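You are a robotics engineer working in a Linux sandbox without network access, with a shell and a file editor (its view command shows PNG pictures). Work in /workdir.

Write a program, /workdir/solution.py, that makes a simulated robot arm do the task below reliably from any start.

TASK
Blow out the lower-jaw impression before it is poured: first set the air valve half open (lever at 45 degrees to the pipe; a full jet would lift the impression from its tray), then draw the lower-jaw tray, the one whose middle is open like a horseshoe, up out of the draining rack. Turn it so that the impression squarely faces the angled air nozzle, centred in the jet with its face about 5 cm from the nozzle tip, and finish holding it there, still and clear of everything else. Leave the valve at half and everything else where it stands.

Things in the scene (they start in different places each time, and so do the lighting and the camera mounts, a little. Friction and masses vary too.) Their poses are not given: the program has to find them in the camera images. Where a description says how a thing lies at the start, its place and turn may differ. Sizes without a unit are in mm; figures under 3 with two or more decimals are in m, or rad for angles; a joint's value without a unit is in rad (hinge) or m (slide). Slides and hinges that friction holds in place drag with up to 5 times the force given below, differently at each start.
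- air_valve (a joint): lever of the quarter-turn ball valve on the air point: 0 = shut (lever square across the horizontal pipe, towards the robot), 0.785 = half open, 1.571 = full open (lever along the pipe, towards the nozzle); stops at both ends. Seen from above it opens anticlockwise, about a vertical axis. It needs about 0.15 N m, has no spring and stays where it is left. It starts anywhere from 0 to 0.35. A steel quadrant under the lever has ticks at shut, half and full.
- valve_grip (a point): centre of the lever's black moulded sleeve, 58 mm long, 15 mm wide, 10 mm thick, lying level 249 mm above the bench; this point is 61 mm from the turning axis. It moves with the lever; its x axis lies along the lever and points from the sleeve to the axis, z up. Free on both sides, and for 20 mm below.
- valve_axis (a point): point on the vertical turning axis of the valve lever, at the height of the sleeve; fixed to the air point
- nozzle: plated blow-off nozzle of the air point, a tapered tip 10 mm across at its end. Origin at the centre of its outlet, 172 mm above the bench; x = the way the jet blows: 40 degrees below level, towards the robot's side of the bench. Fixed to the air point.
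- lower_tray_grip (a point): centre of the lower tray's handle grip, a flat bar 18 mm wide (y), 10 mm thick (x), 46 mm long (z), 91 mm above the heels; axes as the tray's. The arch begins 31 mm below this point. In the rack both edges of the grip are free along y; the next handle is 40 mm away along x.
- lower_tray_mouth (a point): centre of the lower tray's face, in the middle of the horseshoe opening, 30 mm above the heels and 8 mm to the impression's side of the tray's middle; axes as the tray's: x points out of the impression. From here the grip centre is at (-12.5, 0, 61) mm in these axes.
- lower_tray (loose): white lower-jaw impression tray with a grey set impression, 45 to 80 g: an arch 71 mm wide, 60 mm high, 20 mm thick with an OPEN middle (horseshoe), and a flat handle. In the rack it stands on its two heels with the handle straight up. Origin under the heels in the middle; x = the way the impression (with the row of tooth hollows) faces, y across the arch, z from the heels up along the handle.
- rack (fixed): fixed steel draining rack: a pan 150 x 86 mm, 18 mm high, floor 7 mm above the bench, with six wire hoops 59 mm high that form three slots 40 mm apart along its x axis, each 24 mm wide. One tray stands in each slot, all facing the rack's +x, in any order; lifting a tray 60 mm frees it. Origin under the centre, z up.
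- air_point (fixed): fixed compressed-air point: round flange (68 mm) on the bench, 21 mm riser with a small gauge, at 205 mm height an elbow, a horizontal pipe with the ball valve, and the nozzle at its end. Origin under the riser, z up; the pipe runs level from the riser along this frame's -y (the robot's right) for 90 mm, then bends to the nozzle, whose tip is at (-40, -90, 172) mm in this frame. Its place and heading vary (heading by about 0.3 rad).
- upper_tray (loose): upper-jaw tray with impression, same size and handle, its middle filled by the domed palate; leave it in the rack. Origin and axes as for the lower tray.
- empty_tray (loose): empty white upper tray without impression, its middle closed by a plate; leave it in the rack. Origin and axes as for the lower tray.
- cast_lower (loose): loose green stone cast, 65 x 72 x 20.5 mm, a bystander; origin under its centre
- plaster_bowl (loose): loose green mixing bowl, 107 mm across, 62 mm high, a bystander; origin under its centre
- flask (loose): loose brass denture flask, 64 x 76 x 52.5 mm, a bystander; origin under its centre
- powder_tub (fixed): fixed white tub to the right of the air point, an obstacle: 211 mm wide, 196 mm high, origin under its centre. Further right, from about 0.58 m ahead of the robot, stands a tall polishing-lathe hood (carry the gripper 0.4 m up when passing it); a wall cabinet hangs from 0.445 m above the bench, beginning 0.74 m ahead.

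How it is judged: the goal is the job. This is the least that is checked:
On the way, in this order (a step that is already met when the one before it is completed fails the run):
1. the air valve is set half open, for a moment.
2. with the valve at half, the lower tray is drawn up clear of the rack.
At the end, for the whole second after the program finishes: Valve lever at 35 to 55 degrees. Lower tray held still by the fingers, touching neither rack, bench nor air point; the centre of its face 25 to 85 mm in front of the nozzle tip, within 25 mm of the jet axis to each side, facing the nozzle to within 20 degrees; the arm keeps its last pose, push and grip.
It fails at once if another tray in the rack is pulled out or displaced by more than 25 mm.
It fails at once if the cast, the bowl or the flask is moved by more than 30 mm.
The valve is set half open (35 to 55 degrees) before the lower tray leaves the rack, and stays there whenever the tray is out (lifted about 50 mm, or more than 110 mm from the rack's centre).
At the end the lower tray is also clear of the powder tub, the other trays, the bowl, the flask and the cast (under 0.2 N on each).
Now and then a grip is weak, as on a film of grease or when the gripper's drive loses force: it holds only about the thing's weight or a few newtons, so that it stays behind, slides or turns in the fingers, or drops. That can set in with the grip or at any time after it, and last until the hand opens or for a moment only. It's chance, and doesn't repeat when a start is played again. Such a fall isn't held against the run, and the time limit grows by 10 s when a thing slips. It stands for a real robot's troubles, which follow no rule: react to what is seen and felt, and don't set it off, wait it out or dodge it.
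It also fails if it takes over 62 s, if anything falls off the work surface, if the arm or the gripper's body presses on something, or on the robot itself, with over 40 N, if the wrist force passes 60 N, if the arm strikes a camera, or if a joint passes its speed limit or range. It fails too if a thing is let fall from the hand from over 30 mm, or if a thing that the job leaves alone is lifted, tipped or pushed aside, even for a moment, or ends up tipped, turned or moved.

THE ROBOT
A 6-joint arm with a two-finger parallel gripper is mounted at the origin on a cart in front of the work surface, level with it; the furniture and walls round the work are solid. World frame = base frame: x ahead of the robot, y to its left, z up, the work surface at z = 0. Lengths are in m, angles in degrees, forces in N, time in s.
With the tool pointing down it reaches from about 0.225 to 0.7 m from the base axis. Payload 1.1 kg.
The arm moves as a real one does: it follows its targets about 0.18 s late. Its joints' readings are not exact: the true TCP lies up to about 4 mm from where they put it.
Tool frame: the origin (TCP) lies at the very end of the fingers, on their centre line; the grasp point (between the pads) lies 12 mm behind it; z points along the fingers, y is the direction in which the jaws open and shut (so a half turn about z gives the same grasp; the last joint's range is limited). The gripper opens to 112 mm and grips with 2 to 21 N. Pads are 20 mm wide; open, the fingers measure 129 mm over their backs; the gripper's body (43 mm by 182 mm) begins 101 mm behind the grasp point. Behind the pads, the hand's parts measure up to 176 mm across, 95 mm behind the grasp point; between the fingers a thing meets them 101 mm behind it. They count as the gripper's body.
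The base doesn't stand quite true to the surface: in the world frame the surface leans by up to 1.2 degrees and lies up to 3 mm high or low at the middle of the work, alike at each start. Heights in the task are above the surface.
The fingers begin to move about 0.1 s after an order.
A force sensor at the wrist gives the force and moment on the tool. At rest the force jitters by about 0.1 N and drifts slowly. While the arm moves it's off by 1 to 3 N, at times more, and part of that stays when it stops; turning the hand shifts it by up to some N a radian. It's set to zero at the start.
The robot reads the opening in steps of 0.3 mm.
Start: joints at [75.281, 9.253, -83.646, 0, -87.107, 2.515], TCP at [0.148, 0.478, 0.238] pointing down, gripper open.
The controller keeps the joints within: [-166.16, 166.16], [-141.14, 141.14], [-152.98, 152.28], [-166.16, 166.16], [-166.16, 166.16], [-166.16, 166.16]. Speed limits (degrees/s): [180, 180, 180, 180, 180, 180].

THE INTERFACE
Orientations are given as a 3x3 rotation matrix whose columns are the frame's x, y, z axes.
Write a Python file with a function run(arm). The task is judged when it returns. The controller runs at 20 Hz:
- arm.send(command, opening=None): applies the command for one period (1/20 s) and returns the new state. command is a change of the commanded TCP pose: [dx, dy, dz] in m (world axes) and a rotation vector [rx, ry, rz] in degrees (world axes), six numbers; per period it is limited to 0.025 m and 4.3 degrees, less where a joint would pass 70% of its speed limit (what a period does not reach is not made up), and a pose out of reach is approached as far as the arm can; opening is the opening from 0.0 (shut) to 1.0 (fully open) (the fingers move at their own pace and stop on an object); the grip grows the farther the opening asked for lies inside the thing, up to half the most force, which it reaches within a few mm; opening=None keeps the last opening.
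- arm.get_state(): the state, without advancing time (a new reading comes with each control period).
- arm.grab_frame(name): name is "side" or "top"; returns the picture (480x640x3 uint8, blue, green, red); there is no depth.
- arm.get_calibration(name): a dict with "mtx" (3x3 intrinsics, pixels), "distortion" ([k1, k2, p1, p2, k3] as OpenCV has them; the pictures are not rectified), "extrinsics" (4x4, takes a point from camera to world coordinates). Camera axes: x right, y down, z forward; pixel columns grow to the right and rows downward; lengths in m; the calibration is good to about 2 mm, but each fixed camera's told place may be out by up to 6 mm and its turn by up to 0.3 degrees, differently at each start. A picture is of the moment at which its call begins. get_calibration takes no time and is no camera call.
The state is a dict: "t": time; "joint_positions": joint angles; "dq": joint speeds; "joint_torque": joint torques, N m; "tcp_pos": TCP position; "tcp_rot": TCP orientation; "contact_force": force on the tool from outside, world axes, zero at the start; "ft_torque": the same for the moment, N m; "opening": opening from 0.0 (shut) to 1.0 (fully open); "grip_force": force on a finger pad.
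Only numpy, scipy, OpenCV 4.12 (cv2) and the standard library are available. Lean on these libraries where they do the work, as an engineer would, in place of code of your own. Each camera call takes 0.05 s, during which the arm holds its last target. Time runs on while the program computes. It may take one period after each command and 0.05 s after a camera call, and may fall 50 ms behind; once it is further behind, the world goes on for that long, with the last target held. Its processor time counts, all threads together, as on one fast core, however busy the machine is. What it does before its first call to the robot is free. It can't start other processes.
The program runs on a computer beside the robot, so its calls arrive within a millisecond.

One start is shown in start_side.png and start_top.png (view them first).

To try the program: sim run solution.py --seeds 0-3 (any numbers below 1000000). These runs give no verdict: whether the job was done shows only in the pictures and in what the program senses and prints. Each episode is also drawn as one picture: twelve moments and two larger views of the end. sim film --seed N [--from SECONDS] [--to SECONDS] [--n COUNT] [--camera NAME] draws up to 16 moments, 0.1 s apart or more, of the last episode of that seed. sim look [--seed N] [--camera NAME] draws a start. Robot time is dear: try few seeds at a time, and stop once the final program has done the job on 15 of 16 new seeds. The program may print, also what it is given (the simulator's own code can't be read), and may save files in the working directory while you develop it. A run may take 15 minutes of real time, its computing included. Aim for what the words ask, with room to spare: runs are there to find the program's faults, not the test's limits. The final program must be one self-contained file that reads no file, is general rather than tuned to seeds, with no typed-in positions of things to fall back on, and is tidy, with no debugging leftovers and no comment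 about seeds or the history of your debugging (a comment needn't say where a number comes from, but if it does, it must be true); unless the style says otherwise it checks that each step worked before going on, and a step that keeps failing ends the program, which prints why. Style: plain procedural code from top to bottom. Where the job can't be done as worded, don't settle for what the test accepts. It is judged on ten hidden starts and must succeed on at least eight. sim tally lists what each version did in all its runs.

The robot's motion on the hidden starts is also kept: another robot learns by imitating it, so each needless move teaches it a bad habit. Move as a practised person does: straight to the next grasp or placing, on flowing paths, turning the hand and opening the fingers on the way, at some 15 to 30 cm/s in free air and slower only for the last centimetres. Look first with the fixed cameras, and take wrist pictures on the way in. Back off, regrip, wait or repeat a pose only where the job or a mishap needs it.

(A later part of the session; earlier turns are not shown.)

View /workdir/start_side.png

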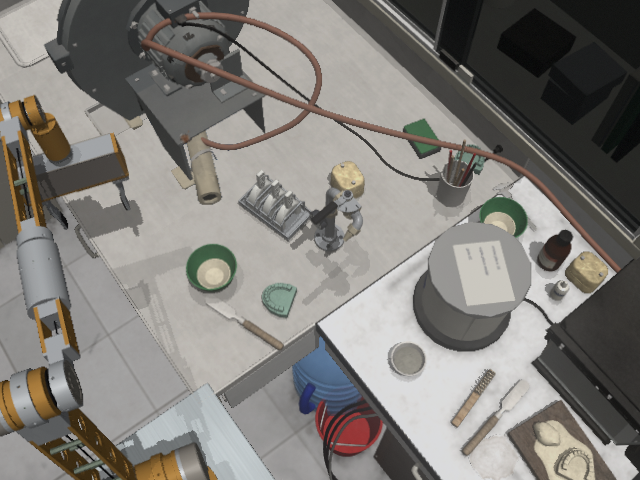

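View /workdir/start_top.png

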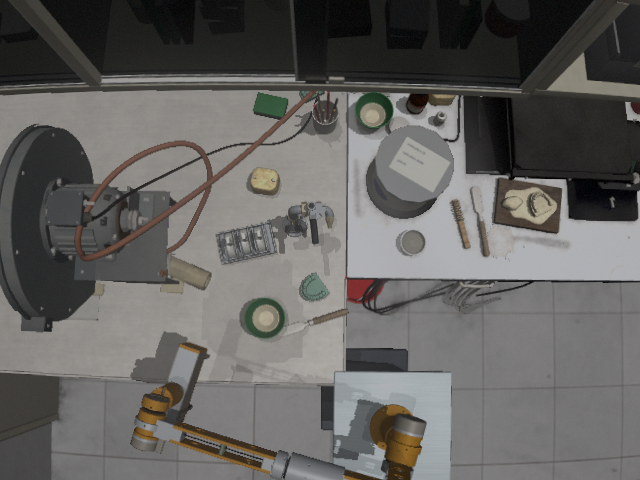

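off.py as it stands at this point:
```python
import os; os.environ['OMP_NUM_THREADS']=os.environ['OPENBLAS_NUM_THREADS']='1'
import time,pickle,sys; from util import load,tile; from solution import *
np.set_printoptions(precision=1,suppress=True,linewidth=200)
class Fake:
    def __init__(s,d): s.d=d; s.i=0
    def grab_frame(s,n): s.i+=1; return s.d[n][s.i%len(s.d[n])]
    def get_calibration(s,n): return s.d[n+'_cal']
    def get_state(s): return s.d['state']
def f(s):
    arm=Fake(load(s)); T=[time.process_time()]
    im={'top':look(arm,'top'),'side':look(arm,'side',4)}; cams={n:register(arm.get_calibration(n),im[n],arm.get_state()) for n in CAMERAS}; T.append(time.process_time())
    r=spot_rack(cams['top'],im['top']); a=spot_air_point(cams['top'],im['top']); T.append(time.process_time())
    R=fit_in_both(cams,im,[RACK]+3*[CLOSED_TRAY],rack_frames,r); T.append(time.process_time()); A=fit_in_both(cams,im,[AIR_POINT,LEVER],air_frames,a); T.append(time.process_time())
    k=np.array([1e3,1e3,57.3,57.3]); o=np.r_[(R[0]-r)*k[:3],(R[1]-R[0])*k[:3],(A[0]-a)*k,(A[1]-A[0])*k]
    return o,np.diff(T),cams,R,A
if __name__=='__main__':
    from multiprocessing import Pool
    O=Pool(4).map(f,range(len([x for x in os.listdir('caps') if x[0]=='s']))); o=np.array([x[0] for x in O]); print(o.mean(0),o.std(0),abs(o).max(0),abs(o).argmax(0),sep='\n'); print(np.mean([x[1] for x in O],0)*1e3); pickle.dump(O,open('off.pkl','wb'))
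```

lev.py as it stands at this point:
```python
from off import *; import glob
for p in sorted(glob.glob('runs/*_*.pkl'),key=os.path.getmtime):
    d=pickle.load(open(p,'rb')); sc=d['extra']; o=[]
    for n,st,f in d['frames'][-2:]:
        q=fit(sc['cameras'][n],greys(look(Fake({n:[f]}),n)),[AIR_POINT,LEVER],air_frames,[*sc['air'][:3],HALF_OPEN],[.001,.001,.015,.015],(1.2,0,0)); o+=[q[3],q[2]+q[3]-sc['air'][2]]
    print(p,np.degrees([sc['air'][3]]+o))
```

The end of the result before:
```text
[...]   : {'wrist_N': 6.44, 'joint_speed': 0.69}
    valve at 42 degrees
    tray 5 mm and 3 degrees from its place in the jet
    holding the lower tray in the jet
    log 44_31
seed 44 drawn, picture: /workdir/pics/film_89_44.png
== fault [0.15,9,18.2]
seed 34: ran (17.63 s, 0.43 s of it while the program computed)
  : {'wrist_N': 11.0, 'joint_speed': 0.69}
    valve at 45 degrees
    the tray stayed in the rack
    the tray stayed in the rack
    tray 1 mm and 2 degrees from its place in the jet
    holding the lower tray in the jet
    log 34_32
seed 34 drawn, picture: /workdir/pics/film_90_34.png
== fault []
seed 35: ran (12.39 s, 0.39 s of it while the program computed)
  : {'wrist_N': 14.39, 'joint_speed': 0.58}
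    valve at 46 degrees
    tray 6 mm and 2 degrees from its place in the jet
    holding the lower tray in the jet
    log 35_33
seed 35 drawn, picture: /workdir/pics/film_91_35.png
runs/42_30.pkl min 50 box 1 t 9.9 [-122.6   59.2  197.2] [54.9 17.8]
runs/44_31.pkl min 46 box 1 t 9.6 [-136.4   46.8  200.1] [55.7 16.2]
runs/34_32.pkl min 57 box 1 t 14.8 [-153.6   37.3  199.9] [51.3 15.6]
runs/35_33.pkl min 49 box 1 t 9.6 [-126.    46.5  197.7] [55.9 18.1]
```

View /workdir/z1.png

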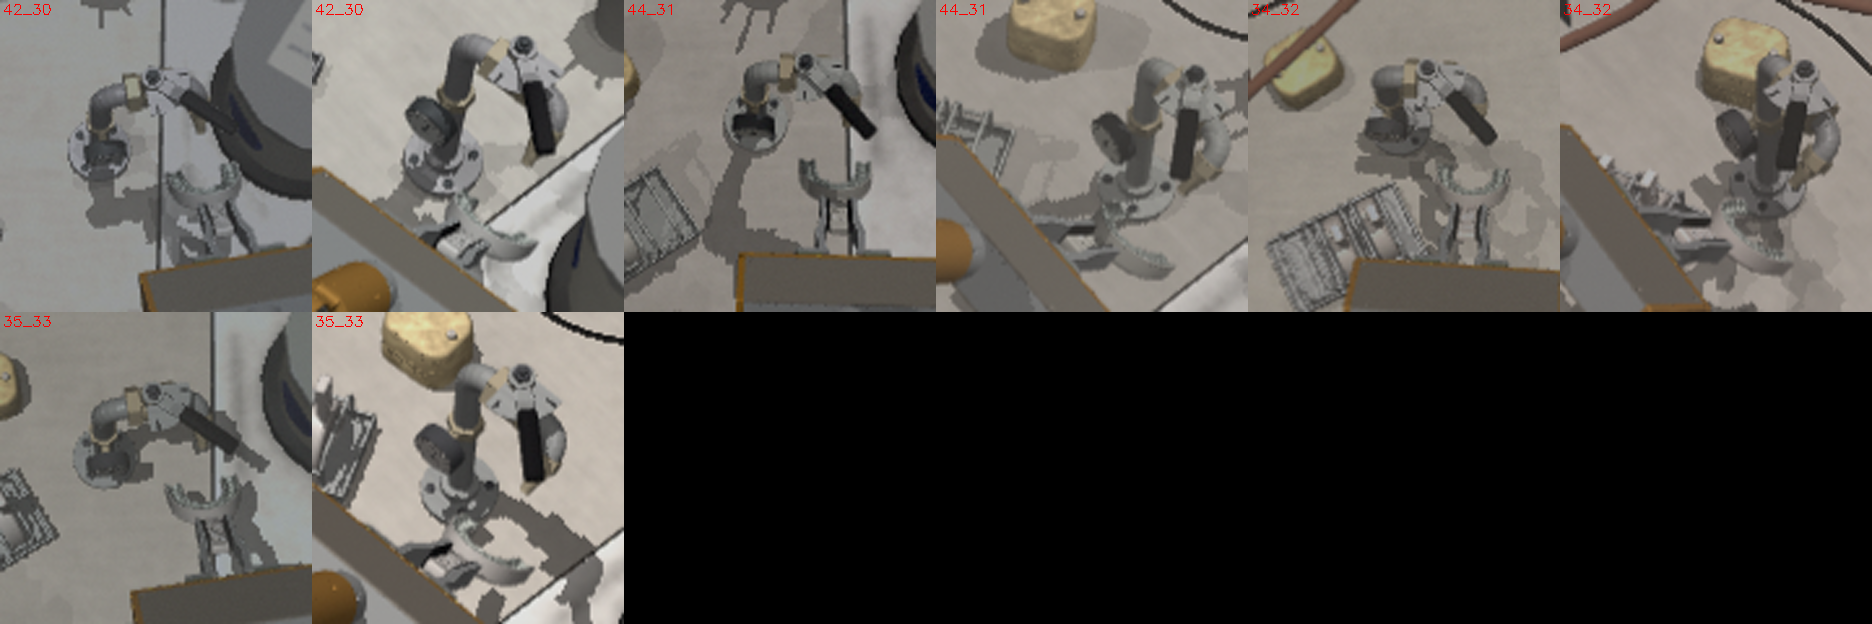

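```bash
cd /workdir; cat > chk.py <<'E'
from off import *; import glob, vis
d=pickle.load(open('runs/34_32.pkl','rb'))
print([('%.2f'%st['t'],round(st['tcp_pos'][2]*1e3),round(st['opening']*112,1),round(st['grip_force'],1)) for c,o,st in d['log'] if 7.4<st['t']<13.2][::2])
cam=load(0)['top_cal']
d=pickle.load(open('runs/42_30.pkl','rb')); sc=d['extra']; f=d['frames'][0][2]
im=cv2.resize(f[110:240,330:480],None,fx=6,fy=6,interpolation=cv2.INTER_CUBIC); 
c=vis.onplane(sc['cameras']['top'],[330+85,110+52],.196)
for g in np.arange(.45,.8,.05):
  for h in np.arange(-.15,.2,.05):
    p=project(sc['cameras']['top'],np.array([[g,h,.194]]))[0][0]; q=tuple(((p-[330,110]+.5)*6).astype(int)); cv2.circle(im,q,2,(0,0,255),-1); cv2.putText(im,'%.2f,%.2f'%(g,h),q,0,.35,(0,0,255))
cv2.imwrite('z1.png',im)
P=apply(jet_frame(sc),LOWER_TRAY[:,:3]); print(P[np.argmin(np.hypot(P[:,0]-.63,P[:,1]+.02))])
for p in sorted(glob.glob('runs/*_*.pkl')):
    d=pickle.load(open(p,'rb')); sc=d['extra']; air=sc['air']; n,st,f=d['frames'][5]; image=look(Fake({n:[f]}),n)
    angles = np.radians(np.arange(0, 91, 1.0)); bar = np.stack(np.meshgrid(np.linspace(-0.086, -0.036, 11), [-0.012, -0.004, 0.004, 0.012], 0.25), -1)
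    pts = np.array([apply(air_frames([*air[:3], a])[1], bar) for a in angles]); s=sample(image, project(sc['cameras'][n], pts.reshape(-1, 3))[0])[:, 0].reshape(len(angles), 4, -1).mean(2)@[1,-1,-1,1]
    k=s.argmax(); print(p[5:-4],k,'%.1f %.1f'%(s[k],s[abs(np.arange(91)-k)>8].max()),end=' | ')
E
python3 chk.py
```

View /workdir/z1.png

```text
[('7.45', 75, 32.0, 0.0), ('7.55', 74, 19.2, 0.0), ('7.65', 74, 17.8, 10.5), ('7.75', 74, 17.8, 10.5), ('7.85', 74, 17.8, 10.5), ('7.95', 74, 17.8, 10.5), ('8.05', 80, 18.2, 3.9), ('8.15', 94, 18.2, 0.1), ('8.25', 108, 18.2, 0.1), ('8.35', 113, 18.2, 0.0), ('8.45', 113, 18.2, 0.1), ('8.55', 110, 18.2, 0.3), ('8.65', 104, 18.2, 0.4), ('8.75', 99, 18.2, 0.2), ('8.85', 96, 18.2, 0.0), ('8.95', 95, 18.2, 0.0), ('9.05', 94, 18.2, 0.0), ('9.15', 94, 18.2, 0.0), ('9.25', 94, 18.2, 0.0), ('9.35', 93, 18.2, 0.0), ('9.45', 92, 18.2, 0.0), ('9.55', 90, 18.2, 0.0), ('9.65', 89, 18.2, 0.0), ('9.75', 87, 18.2, 0.0), ('9.85', 86, 18.2, 0.0), ('9.95', 84, 18.2, 0.0), ('10.05', 83, 18.2, 0.0), ('10.15', 81, 18.2, 0.0), ('10.25', 80, 18.2, 0.0), ('10.35', 78, 18.2, 0.0), ('10.45', 77, 18.2, 0.0), ('10.55', 75, 18.2, 0.0), ('10.65', 75, 18.2, 0.0), ('10.75', 74, 18.2, 0.0), ('10.85', 74, 26.4, 0.0), ('10.95', 74, 37.6, 0.0), ('11.05', 74, 40.0, 0.0), ('11.15', 74, 32.0, 0.0), ('11.25', 74, 19.2, 0.0), ('11.35', 74, 17.8, 10.5), ('11.45', 74, 17.8, 10.5), ('11.55', 74, 18.2, 1.4), ('11.65', 74, 18.2, 1.3), ('11.75', 74, 18.2, 1.3), ('11.85', 74, 18.2, 1.3), ('11.95', 75, 18.2, 1.3), ('12.05', 75, 18.2, 1.3), ('12.15', 75, 18.2, 1.3), ('12.25', 75, 18.2, 1.3), ('12.35', 75, 18.2, 1.3), ('12.45', 75, 21.1, 0.0), ('12.55', 75, 32.7, 0.0), ('12.65', 75, 39.3, 0.0), ('12.75', 75, 37.3, 0.0), ('12.85', 75, 25.8, 0.0), ('12.95', 75, 17.8, 10.5), ('13.05', 75, 17.8, 10.5), ('13.15', 75, 17.8, 10.5)]
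[0.6 0.1 0.1]
16_12 44 3.4 0.1 | 17_13 44 2.0 0.1 | 17_16 44 2.0 0.1 | 18_14 42 3.0 0.1 | 18_23 41 3.0 0.1 | 19_15 44 2.9 0.1 | 19_17 44 2.8 0.1 | 20_18 45 3.7 0.2 | 21_19 46 2.1 0.4 | 22_20 44 2.8 0.4 | 23_21 44 3.4 0.0 | 24_22 45 2.5 0.2 | 25_24 43 1.8 0.0 | 25_28 43 1.8 0.0 | 26_25 44 1.9 0.0 | 26_26 44 1.9 0.0 | 27_27 44 3.4 0.4 | 28_29 45 3.1 0.2 | 34_32 45 1.7 0.2 | 35_33 46 1.3 0.2 | 42_30 43 1.0 0.3 | 44_31 42 3.6 0.2 |
```

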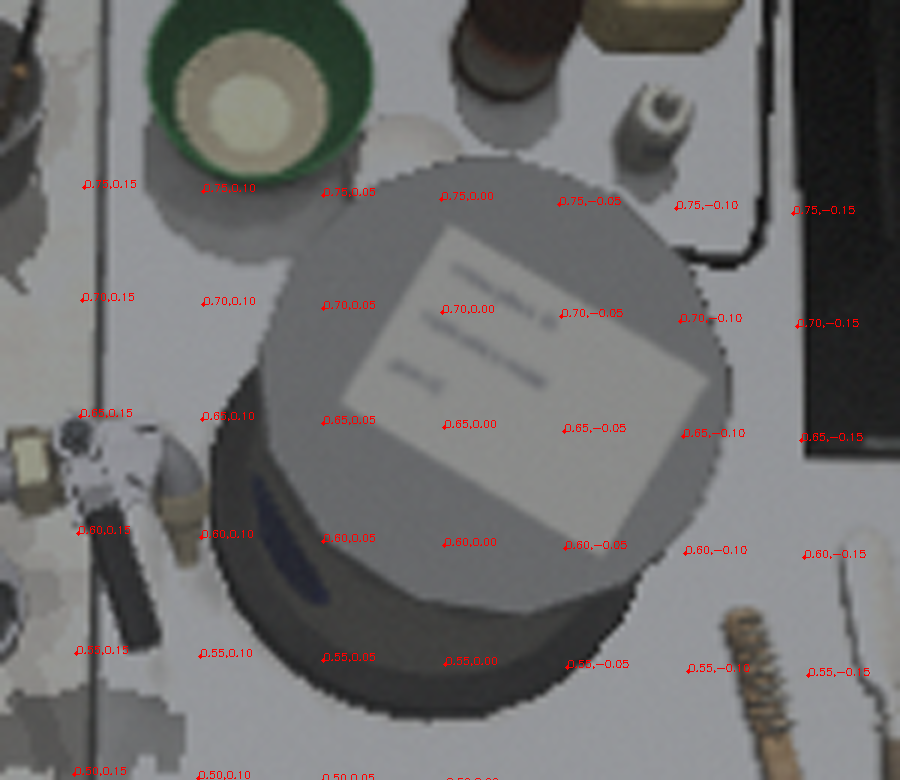

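```bash
cd /workdir; python3 -c "
from off import *
O=pickle.load(open('off.pkl','rb')); c=[]
for o in O:
    P=apply(jet_frame({'air':np.mean(o[4],0)}),LOWER_TRAY[::9,:3]); c.append(np.hypot(P[:,0]-.67,P[:,1]+.022).min()-.1055)
print(np.sort(c)[:8]*1e3,np.argsort(c)[:8])"; sed -n 1,52p solution.py; sed -n '/^def survey/,$p' solution.py
```

```text
[ 6.6 14.6 17.6 26.5 27.4 27.9 28.3 29.5] [39 42 13 32 10 24 27 16]
"""Set the air valve half open, draw the lower-jaw tray and hold it in the jet.

Things are found by drawing simple 3-D models of them into the two fixed cameras
and moving the models until they explain the pictures. Colours are learnt from
each picture. The hand's own body corrects the cameras' mounting errors.
Models are written in mm; everything else is in m and rad.
"""
import cv2
import numpy as np
from scipy import fft, ndimage
from scipy.optimize import least_squares
from scipy.spatial.transform import Rotation

cv2.setNumThreads(1)

CAMERAS = ("top", "side")
PERIOD = 0.05
SPAN = 0.112                        # widest opening of the fingers
AJAR = 0.36                         # opening for going onto the lever and the handle
START = np.array([0.148, 0.478, 0.238, np.radians(75.281 - 2.515), 0.0])
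DOWN = np.diag([1.0, -1.0, -1.0, 1.0])      # between the tool frame and the hand's frame, whose z is up the fingers
HAND_BOXES = [((0, 0, 0.055), (0.01, 0.03, 0.055)),        # centre and half size: fingers,
              ((0, 0, 0.15), (0.023, 0.093, 0.043)),       # body,
              ((0, 0, 0.27), (0.05, 0.05, 0.08))]          # wrist
FAST, STEADY, SLOW = 0.27, 0.15, 0.08       # m/s
TURN_RATE = np.radians(75)          # rad/s
BLEND = np.hanning(10)[1:-1] / np.hanning(10).sum()
MOST_FORCE = 28                     # N
TRAVEL_Z = 0.22
LEANS = np.radians([45, 39, 33, 15, 0, -15, -30])          # of the hand over a lying tray, best first

# The bench plane in the arm's own readings, measured by touch.
BENCH_Z0, BENCH_DX, BENCH_DY = -0.0027, 0.0025, -0.0136
LEAN = Rotation.from_rotvec([BENCH_DY, -BENCH_DX, 0]).as_matrix()

# Air point, in a frame on the valve axis at bench level.
HALF_OPEN = np.radians(45)
JET_DIP = np.radians(40)
JET = np.array([-np.cos(JET_DIP), 0, -np.sin(JET_DIP)])
NOZZLE = np.array([-0.040, -0.043, 0.172])
STAND_OFF = 0.05
LEVER_RADIUS, LEVER_TCP_Z, SLEEVE_WIDTH = 0.072, 0.239, 0.015

# Rack and tray.
SLOTS = (-0.04, 0.0, 0.04)
RACK_FLOOR = 0.007
HANDLE_WIDTH = 0.018
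HANDLE_TCP = np.array([-0.0045, 0, 0.074])
MOUTH = np.array([0.008, 0, 0.030])
UP = np.pi / 2                      # tilt of a tray lying face up
SURE_IN_HAND, SURE_ON_BENCH = 0.2, 0.3      # outline scores that count as a clear sighting

def survey(arm):
    """Look at the untouched scene: cameras, pictures, rack pose, air point pose and the lower tray's slot."""
    for _ in range(3):
        state = arm.get_state()
        images = {"top": look(arm, "top"), "side": look(arm, "side", 4)}
        cameras = {name: register(arm.get_calibration(name), images[name], state) for name in CAMERAS}
        top = cameras["top"], images["top"]
        rack = fit_in_both(cameras, images, [RACK] + 3 * [CLOSED_TRAY], rack_frames, spot_rack(*top))
        air = fit_in_both(cameras, images, [AIR_POINT, LEVER], air_frames, spot_air_point(*top))
        evidence = openness(cameras["side"], images["side"], rack[1])
        if any(np.linalg.norm((a - b)[:2]) > 0.015 or np.abs(a - b)[2:].max() > 0.12 for a, b in (rack, air)):
            trouble = "the two cameras disagree about the rack or the air point"
        elif np.diff(np.sort(evidence))[-1] < 3:
            trouble = "cannot tell which tray has the open middle"
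        else:
            return {"cameras": cameras, "images": images, "rack": np.mean(rack, 0), "air": np.mean(air, 0),
                    "slot": int(evidence.argmax())}
    raise RuntimeError(trouble)


def lever_angle(arm, scene):
    """The valve's opening as the top camera sees it now."""
    camera, image, air = scene["cameras"]["top"], look(arm, "top"), scene["air"]
    angles = np.radians(np.arange(0, 91, 1.0))
    bar = np.stack(np.meshgrid(np.linspace(-0.086, -0.036, 11), [-0.012, -0.004, 0.004, 0.012], 0.25), -1)
    points = np.array([apply(air_frames([*air[:3], a])[1], bar) for a in angles])
    light = sample(image, project(camera, points.reshape(-1, 3))[0])[:, 0].reshape(len(angles), 4, -1).mean(2)
    return angles[np.argmax(light @ [1, -1, -1, 1])]


# ---------------------------------------------------------------- finding a tray that has moved

def edge_tensor(image):
    """Strength of the edges in all channels together, and their direction as a doubled angle."""
    gx, gy = (cv2.Sobel(image, -1, *axis, scale=1 / 8) for axis in ((1, 0), (0, 1)))
    strength = (gx * gx + gy * gy).sum(2) + 1e-9
    return strength, np.dstack([(gx * gx - gy * gy).sum(2), 2 * (gx * gy).sum(2)]) / strength[..., None]


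def new_edges(image, before):
    """Directions of the edges that were not in the earlier picture; weak ones count less."""
    unit = np.array([0.025, 0.006, 0.005], "float32")
    now = greys(image) / unit
    strength, direction = edge_tensor(now)
    strength = np.minimum(strength, edge_tensor(now - greys(before) / unit)[0])
    return cv2.GaussianBlur(direction * (strength / (strength + 1))[..., None], (3, 3), 0.6)


def outline_scores(camera, edges, trials):
    """How well the lower tray's outline lies on the edges (-1 to 1) for each of some similar frames."""
    drawn = render(camera, [LOWER_TRAY], [trials[len(trials) // 2]])
    u, v = (drawn["pixels"] - drawn["pixels"].min(0)).T
    layers = np.zeros((v.max() + 1, u.max() + 1, 3), "float32")
    layers[v, u] = drawn["shares"][:, [0, 1 + 2 * IMPRESSION, 2 + 2 * WHITE]] * [1, 0.8, 0.9] - [1, 0, 0]
    strength, direction = (values[v, u] for values in edge_tensor(layers))
    on = strength > 0.07
    world = drawn["point"][on] @ trials[:, :3, :3].transpose(0, 2, 1) + trials[:, None, :3, 3]
    pixels = project(camera, world.reshape(-1, 3).astype("float32"))[0].reshape(len(trials), -1, 2)
    seen = cv2.remap(edges, pixels + drawn["offset"][on].astype("float32"), None, cv2.INTER_LINEAR)
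    return np.einsum("tpc,pc->t", seen, direction[on]) / on.sum()


def best_outline(cameras, edges, groups):
    """The best of groups of trial frames, and its score over both cameras."""
    scores = [np.mean([outline_scores(cameras[name], edges[name], trials) for name in CAMERAS], 0) for trials in groups]
    k = np.argmax([s.max() for s in scores])
    return groups[k][scores[k].argmax()], scores[k].max()


def shifted(frames, x, y, z):
    """Each frame moved by every combination of the given world offsets."""
    offsets = np.stack(np.meshgrid(x, y, z), -1).reshape(-1, 3)
    trials = np.repeat(np.array(frames)[:, None], len(offsets), 1)
    trials[..., :3, 3] += offsets
    return trials.reshape(-1, 4, 4)


def hidden_by_hand(camera, hand):
    """Mask of the pixels that the fingers, shut on the handle, and the hand's body cover."""
    mask, corners = np.zeros((480, 640), "uint8"), np.argwhere(np.ones((2, 2, 2))) * 2 - 1
    for centre, half in [((0, y, 0.055), (0.012, 0.007, 0.057)) for y in (-0.015, 0.015)] + HAND_BOXES[1:]:
        pixels = project(camera, apply(hand, centre + corners * half))[0]
        cv2.fillConvexPoly(mask, cv2.convexHull(pixels.round().astype("int32")), 1)
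    return mask > 0


def tray_in_hand(arm, scene, expected):
    """The tray's frame in the hand's frame, and whether it was seen clearly.
    Between flat pads it can only slide and pitch."""
    state = arm.get_state()
    images = {name: look(arm, name) for name in CAMERAS}
    cameras = {name: register(scene["cameras"][name], images[name], state, reach=2) for name in CAMERAS}
    edges = {name: new_edges(images[name], scene["images"][name]) for name in CAMERAS}
    hand, pads = tool_frame(state) @ DOWN, frame(z=0.012)
    for name in CAMERAS:
        edges[name][hidden_by_hand(cameras[name], hand)] = 0
    slid = expected @ shifted([np.eye(4)], np.linspace(-0.003, 0.003, 5), 0, np.linspace(-0.034, 0.004, 20))

    def trials(turn):
        return np.concatenate([hand @ pads @ frame(tilt=turn + d) @ np.linalg.inv(pads) @ slid
                               for d in np.radians([-4, -2, 0, 2, 4])])

    tray, score = best_outline(cameras, edges, [trials(0)])
    if score < SURE_IN_HAND + 0.05:
        to_hanging = -angles_of(hand @ expected)[1]
        turns = np.linspace(0, to_hanging + np.sign(to_hanging) * np.radians(10), 8)
        tray, score = best_outline(cameras, edges, [trials(turn) for turn in turns])
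    return np.linalg.inv(hand) @ tray, score > SURE_IN_HAND


def resting(x, y, yaw, tilt, propped=0.0):
    """Frame of a tray with its arch centred on x, y: standing (tilt 0), or lying face up or down
    with its handle (or, if negative, its heels) propped up by some angle."""
    if tilt == 0:
        return on_bench(x, y, yaw)
    heels = np.sign(tilt) * MOUTH[2], 0, 0.01 + max(-0.11 * np.sin(propped), 0)
    return on_bench(x, y, yaw) @ frame(*heels, 0, tilt - np.sign(tilt) * propped)


def impression_shows(camera, image, tray):
    """How much darker than the handle the arch of a lying tray is: the impression is grey, the back white."""
    drawn = render(camera, [LOWER_TRAY], [tray])
    light, shares = sample(image, drawn["pixels"])[:, 0], drawn["shares"]
    handle = (shares[:, 2 + 2 * WHITE] > 0.7) & (drawn["point"][:, 2] > 0.068)
    return np.median(light[handle]) - np.median(light[shares[:, 1 + 2 * IMPRESSION] > 0.7])


def fallen_tray(arm, scene):
    """Frame of the tray where it lies on the bench, or None. The arm must be where it was
    for the first pictures, so that the shadows are the same."""
    cameras, images = scene["cameras"], {name: look(arm, name, 2) for name in CAMERAS}
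    changes = []
    for name in CAMERAS:
        change = greys(images[name]) - greys(scene["images"][name])
        change = np.maximum(np.abs(change[..., 0]) / 0.05, np.linalg.norm(change[..., 1:], axis=2) / 0.02)
        changes.append(plan_view(cameras[name], np.clip(change - 1, 0, 1), 0.015))
    change = np.minimum(*changes)
    change[near_rack(scene, np.dstack([PLAN_X, PLAN_Y, 0 * PLAN_X]), 0.005)] = 0
    change = cv2.GaussianBlur(change, (0, 0), 0.025 / CELL)
    if change.max() < 0.1:
        return None
    x, y = PLAN_X.flat[change.argmax()], PLAN_Y.flat[change.argmax()]
    edges = {name: new_edges(images[name], scene["images"][name]) for name in CAMERAS}
    wide, close = np.linspace(-0.036, 0.036, 25), np.linspace(-0.006, 0.006, 9)
    tray, _ = best_outline(cameras, edges, [
        shifted([resting(x, y, yaw + d, UP, 0.05) for d in (-0.09, 0, 0.09)], wide, wide, 0)
        for yaw in np.radians(np.arange(0, 360, 15))])
    (x, y, _), yaw, tilt = apply(tray, MOUTH * [0, 0, 1]), angles_of(tray)[0], UP
    if np.mean([impression_shows(cameras[name], images[name], tray) for name in CAMERAS]) < 0.1:
        yaw, tilt = yaw + np.pi, -UP
    tray, score = best_outline(cameras, edges, [
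        shifted([resting(x, y, yaw + d, tilt, propped) for d in np.linspace(-0.1, 0.1, 9)], close, close, 0)
        for propped in np.radians([-10, 0, 7, 14, 21, 28])])
    return tray if score > SURE_ON_BENCH else None


def still_stands(arm, scene, tray):
    """Whether the side camera shows a tray in this frame as it did at first."""
    drawn = render(scene["cameras"]["side"], [LOWER_TRAY], [tray])
    pixels = drawn["pixels"][drawn["point"][:, 2] > 0.045]
    before, now = (sample(cv2.GaussianBlur(image, (0, 0), 1.2), pixels)[:, 0]
                   for image in (scene["images"]["side"], look(arm, "side")))
    return np.corrcoef(before, now)[0, 1] > 0.75


def near_rack(scene, points, margin):
    local = np.abs(apply(np.linalg.inv(on_bench(*scene["rack"])), points))
    return (local[..., 0] < 0.075 + margin) & (local[..., 1] < 0.043 + margin)


def free_spots(scene, yaw, tilt):
    """Resting frames for the tray between the robot and the air point, those on the barest bench first."""
    tint = np.abs(greys(scene["images"]["top"])[..., 1:]) / np.array([0.06, 0.03], "float32")
    clutter = cv2.GaussianBlur(np.clip(tint - 0.4, 0, 1), (0, 0), 3)
    spots, costs = [], []
    for x in np.arange(-0.25, -0.115, 0.01):
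        for y in np.arange(-0.06, 0.15, 0.015):
            spots.append(resting(*apply(air_frames(scene["air"])[0], np.array([x, y, 0]))[:2], yaw, tilt))
            footprint = apply(spots[-1], LOWER_TRAY[::97, :3].astype(float)) * [1, 1, 0]
            costs.append(sample(clutter, project(scene["cameras"]["top"], footprint)[0]).sum(1).max()
                         + near_rack(scene, footprint, 0.02).any() + np.hypot(x + 0.14, y))
    return [spots[i] for i in np.argsort(costs) if costs[i] < 0.8]


# ---------------------------------------------------------------- moving
# A hand pose is (x, y, z, yaw, tilt): tilt 0 points down, more raises the fingertips towards yaw.
# "target" is the commanded hand pose, kept up to date in place.

def step(arm, target, pose, opening=None):
    turn = Rotation.from_matrix(frame(*pose)[:3, :3] @ frame(*target)[:3, :3].T).as_rotvec(degrees=True)
    state = arm.send(np.r_[pose[:3] - target[:3], turn], opening)
    target[:] = pose
    return state


def hold(arm, target, seconds, opening=None):
    for _ in range(round(seconds / PERIOD)):
        state = step(arm, target, target.copy(), opening)
    return state


def glide(arm, target, legs, opening=None, stop=None):
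    """Flow through legs of (pose, speed), rounding the corners. False if stop(state) cut it short."""
    poses = np.array([target] + [pose for pose, _ in legs])
    change = np.diff(poses, axis=0)
    durations = np.maximum(np.linalg.norm(change[:, :3], axis=1) / [speed for _, speed in legs],
                           np.linalg.norm(change[:, 3:], axis=1) / TURN_RATE)
    times = np.r_[0, np.cumsum(durations + 1e-6)]
    ticks = np.arange(2 - len(BLEND), times[-1] / PERIOD + len(BLEND)) * PERIOD
    for pose in np.column_stack([np.convolve(np.interp(ticks, times, v), BLEND, "valid") for v in poses.T]):
        state = step(arm, target, pose, opening)
        if np.linalg.norm(state["contact_force"]) > MOST_FORCE:
            step(arm, target, np.r_[(target[:3] + state["tcp_pos"]) / 2, target[3:]])
            step(arm, target, np.r_[state["tcp_pos"], target[3:]])
            raise RuntimeError("the hand ran into something")
        if stop and stop(state):
            return False
    return True


def touch_down(arm, target, pose):
    """Sink the last centimetres to pose, but no further than to a light touch."""
    rest = hold(arm, target, 0.2)["contact_force"][2]
    if not glide(arm, target, [(pose, 0.015)], stop=lambda state: state["contact_force"][2] > rest + 1.5):
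        step(arm, target, raised(target, 0.003))


def close_on(arm, target, width):
    """Close the fingers. True if they stop on something of about this width."""
    gap = SPAN * hold(arm, target, 0.2, 0.0)["opening"]
    for _ in range(20):
        last, gap = gap, SPAN * hold(arm, target, PERIOD)["opening"]
        if abs(gap - last) < 0.001:
            break
    return abs(gap - width) < 0.004


def empty(state):
    return SPAN * state["opening"] < HANDLE_WIDTH / 2


def weak(state):
    return state["grip_force"] < 3.5


def raised(pose, height):
    return pose + [0, 0, height, 0, 0]


def backed(pose, distance):
    """The pose drawn back along the fingers."""
    return np.r_[apply(frame(*pose), np.array([0, 0, distance])), pose[3:]]


def pose_of(T):
    """Hand pose of a frame, with the yaw that the last joint can reach."""
    yaw, tilt = angles_of(T)
    ahead = np.arctan2(T[1, 3], T[0, 3])
    return np.r_[T[:3, 3], ahead + wrap(yaw - ahead), tilt]


def clearance(scene, pose):
    """Least distance from the hand to the air point, the rack and its trays."""
    frames = air_frames(scene["air"]) + rack_frames(scene["rack"])
    models = [AIR_POINT, LEVER, RACK] + 3 * [CLOSED_TRAY]
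    points = np.vstack([apply(np.linalg.inv(frame(*pose)) @ T, m[::41, :3]) for m, T in zip(models, frames)])
    return min(np.linalg.norm(np.maximum(np.abs(points - centre) - half, 0), axis=1).min()
               for centre, half in HAND_BOXES)


# ---------------------------------------------------------------- the valve

def lever_pose(air, angle, radius=LEVER_RADIUS):
    return np.r_[apply(air_frames([*air[:3], angle])[1], np.array([-radius, 0, LEVER_TCP_Z])), air[2] + angle, 0]


def swing_lever(arm, target, air):
    """Carry the gripped lever round. The arm gives way to its drag, so go by where the hand really is."""
    axis = lever_pose(air, 0, radius=0)
    asked, state = [air[3]] * 4, arm.get_state()
    for i in range(60):
        x, y = axis[:2] - state["tcp_pos"][:2]
        left = HALF_OPEN - wrap(np.arctan2(y, x) - air[2])
        if abs(left) < np.radians(1.5) or np.linalg.norm(state["contact_force"]) > MOST_FORCE:
            return
        under_way = asked[-1] - asked[-4]
        limit = TURN_RATE * PERIOD * min(0.2 * (i + 1), 0.8)
        asked.append(asked[-1] + np.clip(0.35 * (left - under_way), -limit, limit))
        pose = lever_pose(air, asked[-1])
        pose[3] = air[2] + np.clip(asked[-1], *sorted([air[3], HALF_OPEN]))
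        state = step(arm, target, pose)


def set_valve(arm, target, scene, handle):
    """Set the valve half open and go on to the hand pose at the tray's handle, from where
    the lever is in plain view."""
    air, way_out = scene["air"], []
    for _ in range(3):
        grip = lever_pose(air, air[3])
        glide(arm, target, way_out + [(raised(lever_pose(air, air[3], 0.11), 0.045), FAST),
                                      (raised(grip, 0.012), STEADY), (grip, SLOW)], AJAR)
        if close_on(arm, target, SLEEVE_WIDTH):
            swing_lever(arm, target, air)
            grip = lever_pose(air, HALF_OPEN)
        hold(arm, target, 0.2, AJAR)
        above = raised(grip, 0.04)
        midway = (above + handle) / 2
        midway[2] = above[2]
        glide(arm, target, [(above, STEADY), (midway, FAST), (raised(handle, 0.12), FAST),
                            (raised(handle, 0.025), 0.2), (handle, SLOW)])
        air[3] = lever_angle(arm, scene)
        print(f"valve at {np.degrees(air[3]):.0f} degrees")
        if abs(air[3] - HALF_OPEN) < np.radians(6):
            return
        way_out = [(raised(handle, 0.12), FAST), (midway, FAST)]
    raise RuntimeError("the valve would not stay half open")


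# ---------------------------------------------------------------- the tray
# "held" is the tray's frame in the hand's frame.

def upright_grip(tray):
    return np.r_[apply(tray, HANDLE_TCP), pose_of(tray)[3], 0]


def flat_grip(tray, lean):
    """Hand pose on the handle of a lying tray, leaning away from the arch."""
    (yaw, tilt), (x, y, z) = pose_of(tray)[3:], apply(tray, HANDLE_TCP + [0, 0, 0.004])
    return np.array([x, y, max(z - 0.008, bench_z(x, y) + 0.01 * abs(np.sin(lean))), yaw, np.sign(tilt) * lean])


def carry(arm, target, scene, held, way_out, in_rack):
    """Take the gripped tray by way_out and round the gauge into the jet. False if the grip fails on the way."""
    start, end = way_out[-1][0], pose_of(jet_frame(scene) @ np.linalg.inv(held))
    via = np.r_[apply(air_frames(scene["air"])[0], np.array([-0.17, 0.01, 0.2])),
                0.3 * start[3] + 0.7 * end[3], 0.6 * start[4] + 0.4 * end[4]]
    curve = [((1 - u) ** 2 * start + 2 * u * (1 - u) * via + u * u * end, np.interp(u, [0.55, 1], [0.24, 0.09]))
             for u in np.linspace(0.1, 1, 10)]
    guided_below = target[2] + 0.045 if in_rack else -np.inf
    return glide(arm, target, way_out + curve,
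                 stop=lambda state: empty(state) or (weak(state) and target[2] < guided_below))


def jet_frame(scene):
    """Where the tray belongs: its face square to the jet and centred in it."""
    return air_frames(scene["air"])[0] @ frame(*(NOZZLE + STAND_OFF * JET), 0, JET_DIP) @ frame(*-MOUTH)


def can_present(held):
    """Whether the tray can go into the jet with the hand within reach and not hiding it from the cameras."""
    return np.radians(25) < JET_DIP - angles_of(held)[1] < np.radians(52)


def settle_in_jet(arm, target, scene, held):
    """Check how the tray sits and make up for a small slip. Gives whether it is in place, and held."""
    for _ in range(3):
        if empty(hold(arm, target, 0.2)):
            break
        held, clear = tray_in_hand(arm, scene, held)
        state = hold(arm, target, PERIOD)
        if empty(state) or weak(state) or not clear or not can_present(held):
            break
        hand, goal = tool_frame(state) @ DOWN, jet_frame(scene)
        miss = np.linalg.norm(apply(hand @ held, MOUTH) - apply(goal, MOUTH))
        skew = np.degrees(np.arccos(min((hand @ held)[:3, 0] @ goal[:3, 0], 1)))
        print(f"tray {1000 * miss:.0f} mm and {skew:.0f} degrees from its place in the jet")
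        if miss < 0.013 and skew < 8:
            return True, held
        glide(arm, target, [(target + pose_of(goal @ np.linalg.inv(held)) - pose_of(hand), SLOW)], stop=empty)
    return False, held


def set_down(arm, target, scene, held, way_out):
    """Put the tray on the bench and open the fingers: on its heels if the hand can manage that,
    else flat with its handle towards the robot. Gives its frame there, or None if it fell on the way."""
    pitch = angles_of(held)[1]
    if abs(pitch) < np.radians(58):
        tilt, turn = 0, np.radians(100) * (pitch > 0.3)
    else:
        tilt, turn = np.sign(pitch) * UP, np.radians(150) * (pitch < 0)
    for tray in free_spots(scene, scene["air"][2] + turn, tilt):
        pose = pose_of(tray @ np.linalg.inv(held))
        regrip = flat_grip(tray, LEANS[0]) if tilt else upright_grip(tray)
        if min(clearance(scene, raised(p, h)) for p in (pose, regrip) for h in (-0.01, 0.05, 0.1)) > 0.02:
            break
    else:
        raise RuntimeError("there is no room to set the tray down")
    above = np.r_[pose[:2], TRAVEL_Z, pose[3:]]
    if not glide(arm, target, way_out + [(above, STEADY), (raised(pose, 0.014), STEADY)], stop=empty):
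        return None
    touch_down(arm, target, raised(pose, -0.025))
    if empty(arm.get_state()):
        return None
    hold(arm, target, 0.35, AJAR)
    return tray


def way_to_flat(scene, tray):
    """Hand poses for a lying tray: at the handle, leaning back as far as there is room,
    a little way off, and at travelling height."""
    for lean in LEANS:
        grip = flat_grip(tray, lean)
        back, wrist = backed(grip, 0.05), backed(grip, 0.3)
        if not 0.22 < np.hypot(*wrist[:2]) < 0.7 or abs(grip[3] - np.arctan2(wrist[1], wrist[0])) > np.radians(160):
            continue
        for inward in (1, 0.9, 0.8):
            high = np.r_[inward * back[:2], TRAVEL_Z, back[3:]]
            if min(clearance(scene, pose) for pose in [grip, *np.linspace(back, high, 6)]) > 0.012:
                return grip, back, high
    raise RuntimeError("the tray lies where the hand cannot get at its handle")


def take_hold(arm, target, scene, tray):
    """Go to the handle and close on it. Gives held (None for a miss) and the legs that lift the tray clear."""
    if abs(tray[2, 0]) > 0.5:
        grip, back, high = way_to_flat(scene, tray)
        way_in = [(high, FAST), (back, STEADY)] if target[2] > 0.15 else []
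        way_out = [(raised(grip, 0.02), SLOW), (back, STEADY), (high, STEADY)]
        glide(arm, target, way_in + [(raised(grip, 0.015), SLOW)], AJAR)
        touch_down(arm, target, raised(grip, -0.003))
    else:
        grip = upright_grip(tray)
        way_out = [(raised(grip, 0.06), STEADY), (raised(grip, 0.125), FAST)]
        if not np.allclose(target, grip):
            way_in = [(raised(grip, h), speed) for h, speed in ((0.12, FAST), (0.04, STEADY)) if target[2] > grip[2] + h]
            glide(arm, target, way_in + [(grip, SLOW)], AJAR)
    if not close_on(arm, target, HANDLE_WIDTH):
        return None, way_out
    held = np.linalg.inv(tool_frame(arm.get_state()) @ DOWN) @ tray
    return frame(held[0, 3], 0, held[2, 3], 0, angles_of(held)[1]), way_out


def put_back(arm, target, grip):
    """The grip failed with the tray still between the hoops: let it down again and open the fingers."""
    if target[2] > grip[2] + 0.02 and not empty(arm.get_state()):
        glide(arm, target, [(raised(grip, 0.02), SLOW)], stop=empty)
    if not empty(arm.get_state()):
        touch_down(arm, target, grip)
    hold(arm, target, 0.3, AJAR)


def search(arm, target, scene, slot):
    """The fingers have lost the tray: draw back and find its frame."""
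    print("looking for the tray")
    glide(arm, target, [(np.r_[0.8 * target[:2], TRAVEL_Z, target[3:]], FAST), (START, FAST)], 1.0)
    hold(arm, target, 0.25)
    tray = slot if still_stands(arm, scene, slot) else fallen_tray(arm, scene)
    if tray is None:
        raise RuntimeError("the tray has dropped and is neither upright in its slot nor flat on the bench")
    return tray


def bring_tray(arm, target, scene, slot):
    """Grip the tray, draw it and hold it in the jet. After a slip, take it up again from where it has got to."""
    tray, in_slot = slot, upright_grip(slot)
    for _ in range(6):
        if tray is None:
            tray = search(arm, target, scene, slot)
        held, way_out = take_hold(arm, target, scene, tray)
        if held is None:
            print("the fingers missed the handle")
            hold(arm, target, 0.3, AJAR)
            glide(arm, target, way_out)
            tray = None
        elif not can_present(held):
            tray = set_down(arm, target, scene, held, way_out)
        elif carry(arm, target, scene, held, way_out, tray is slot):
            in_place, held = settle_in_jet(arm, target, scene, held)
            if in_place:
                return
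            print("the tray has slipped in the fingers")
            way_out = [(backed(target, 0.03), STEADY)]
            tray = None if empty(arm.get_state()) else set_down(arm, target, scene, held, way_out)
        elif tray is slot and np.linalg.norm((target - in_slot)[:3]) < 0.1:
            print("the tray stayed in the rack")
            put_back(arm, target, in_slot)
        else:
            print("the tray has dropped")
            tray = None
    raise RuntimeError("the tray kept slipping")


def run(arm):
    try:
        scene = survey(arm)
        target = START.copy()
        slot = rack_frames(scene["rack"])[1 + scene["slot"]]
        set_valve(arm, target, scene, upright_grip(slot))
        bring_tray(arm, target, scene, slot)
        if abs(lever_angle(arm, scene) - HALF_OPEN) > np.radians(9):
            raise RuntimeError("the valve has been moved from half open")
        print("holding the lower tray in the jet")
    except RuntimeError as trouble:
        print("stopped:", trouble)
```

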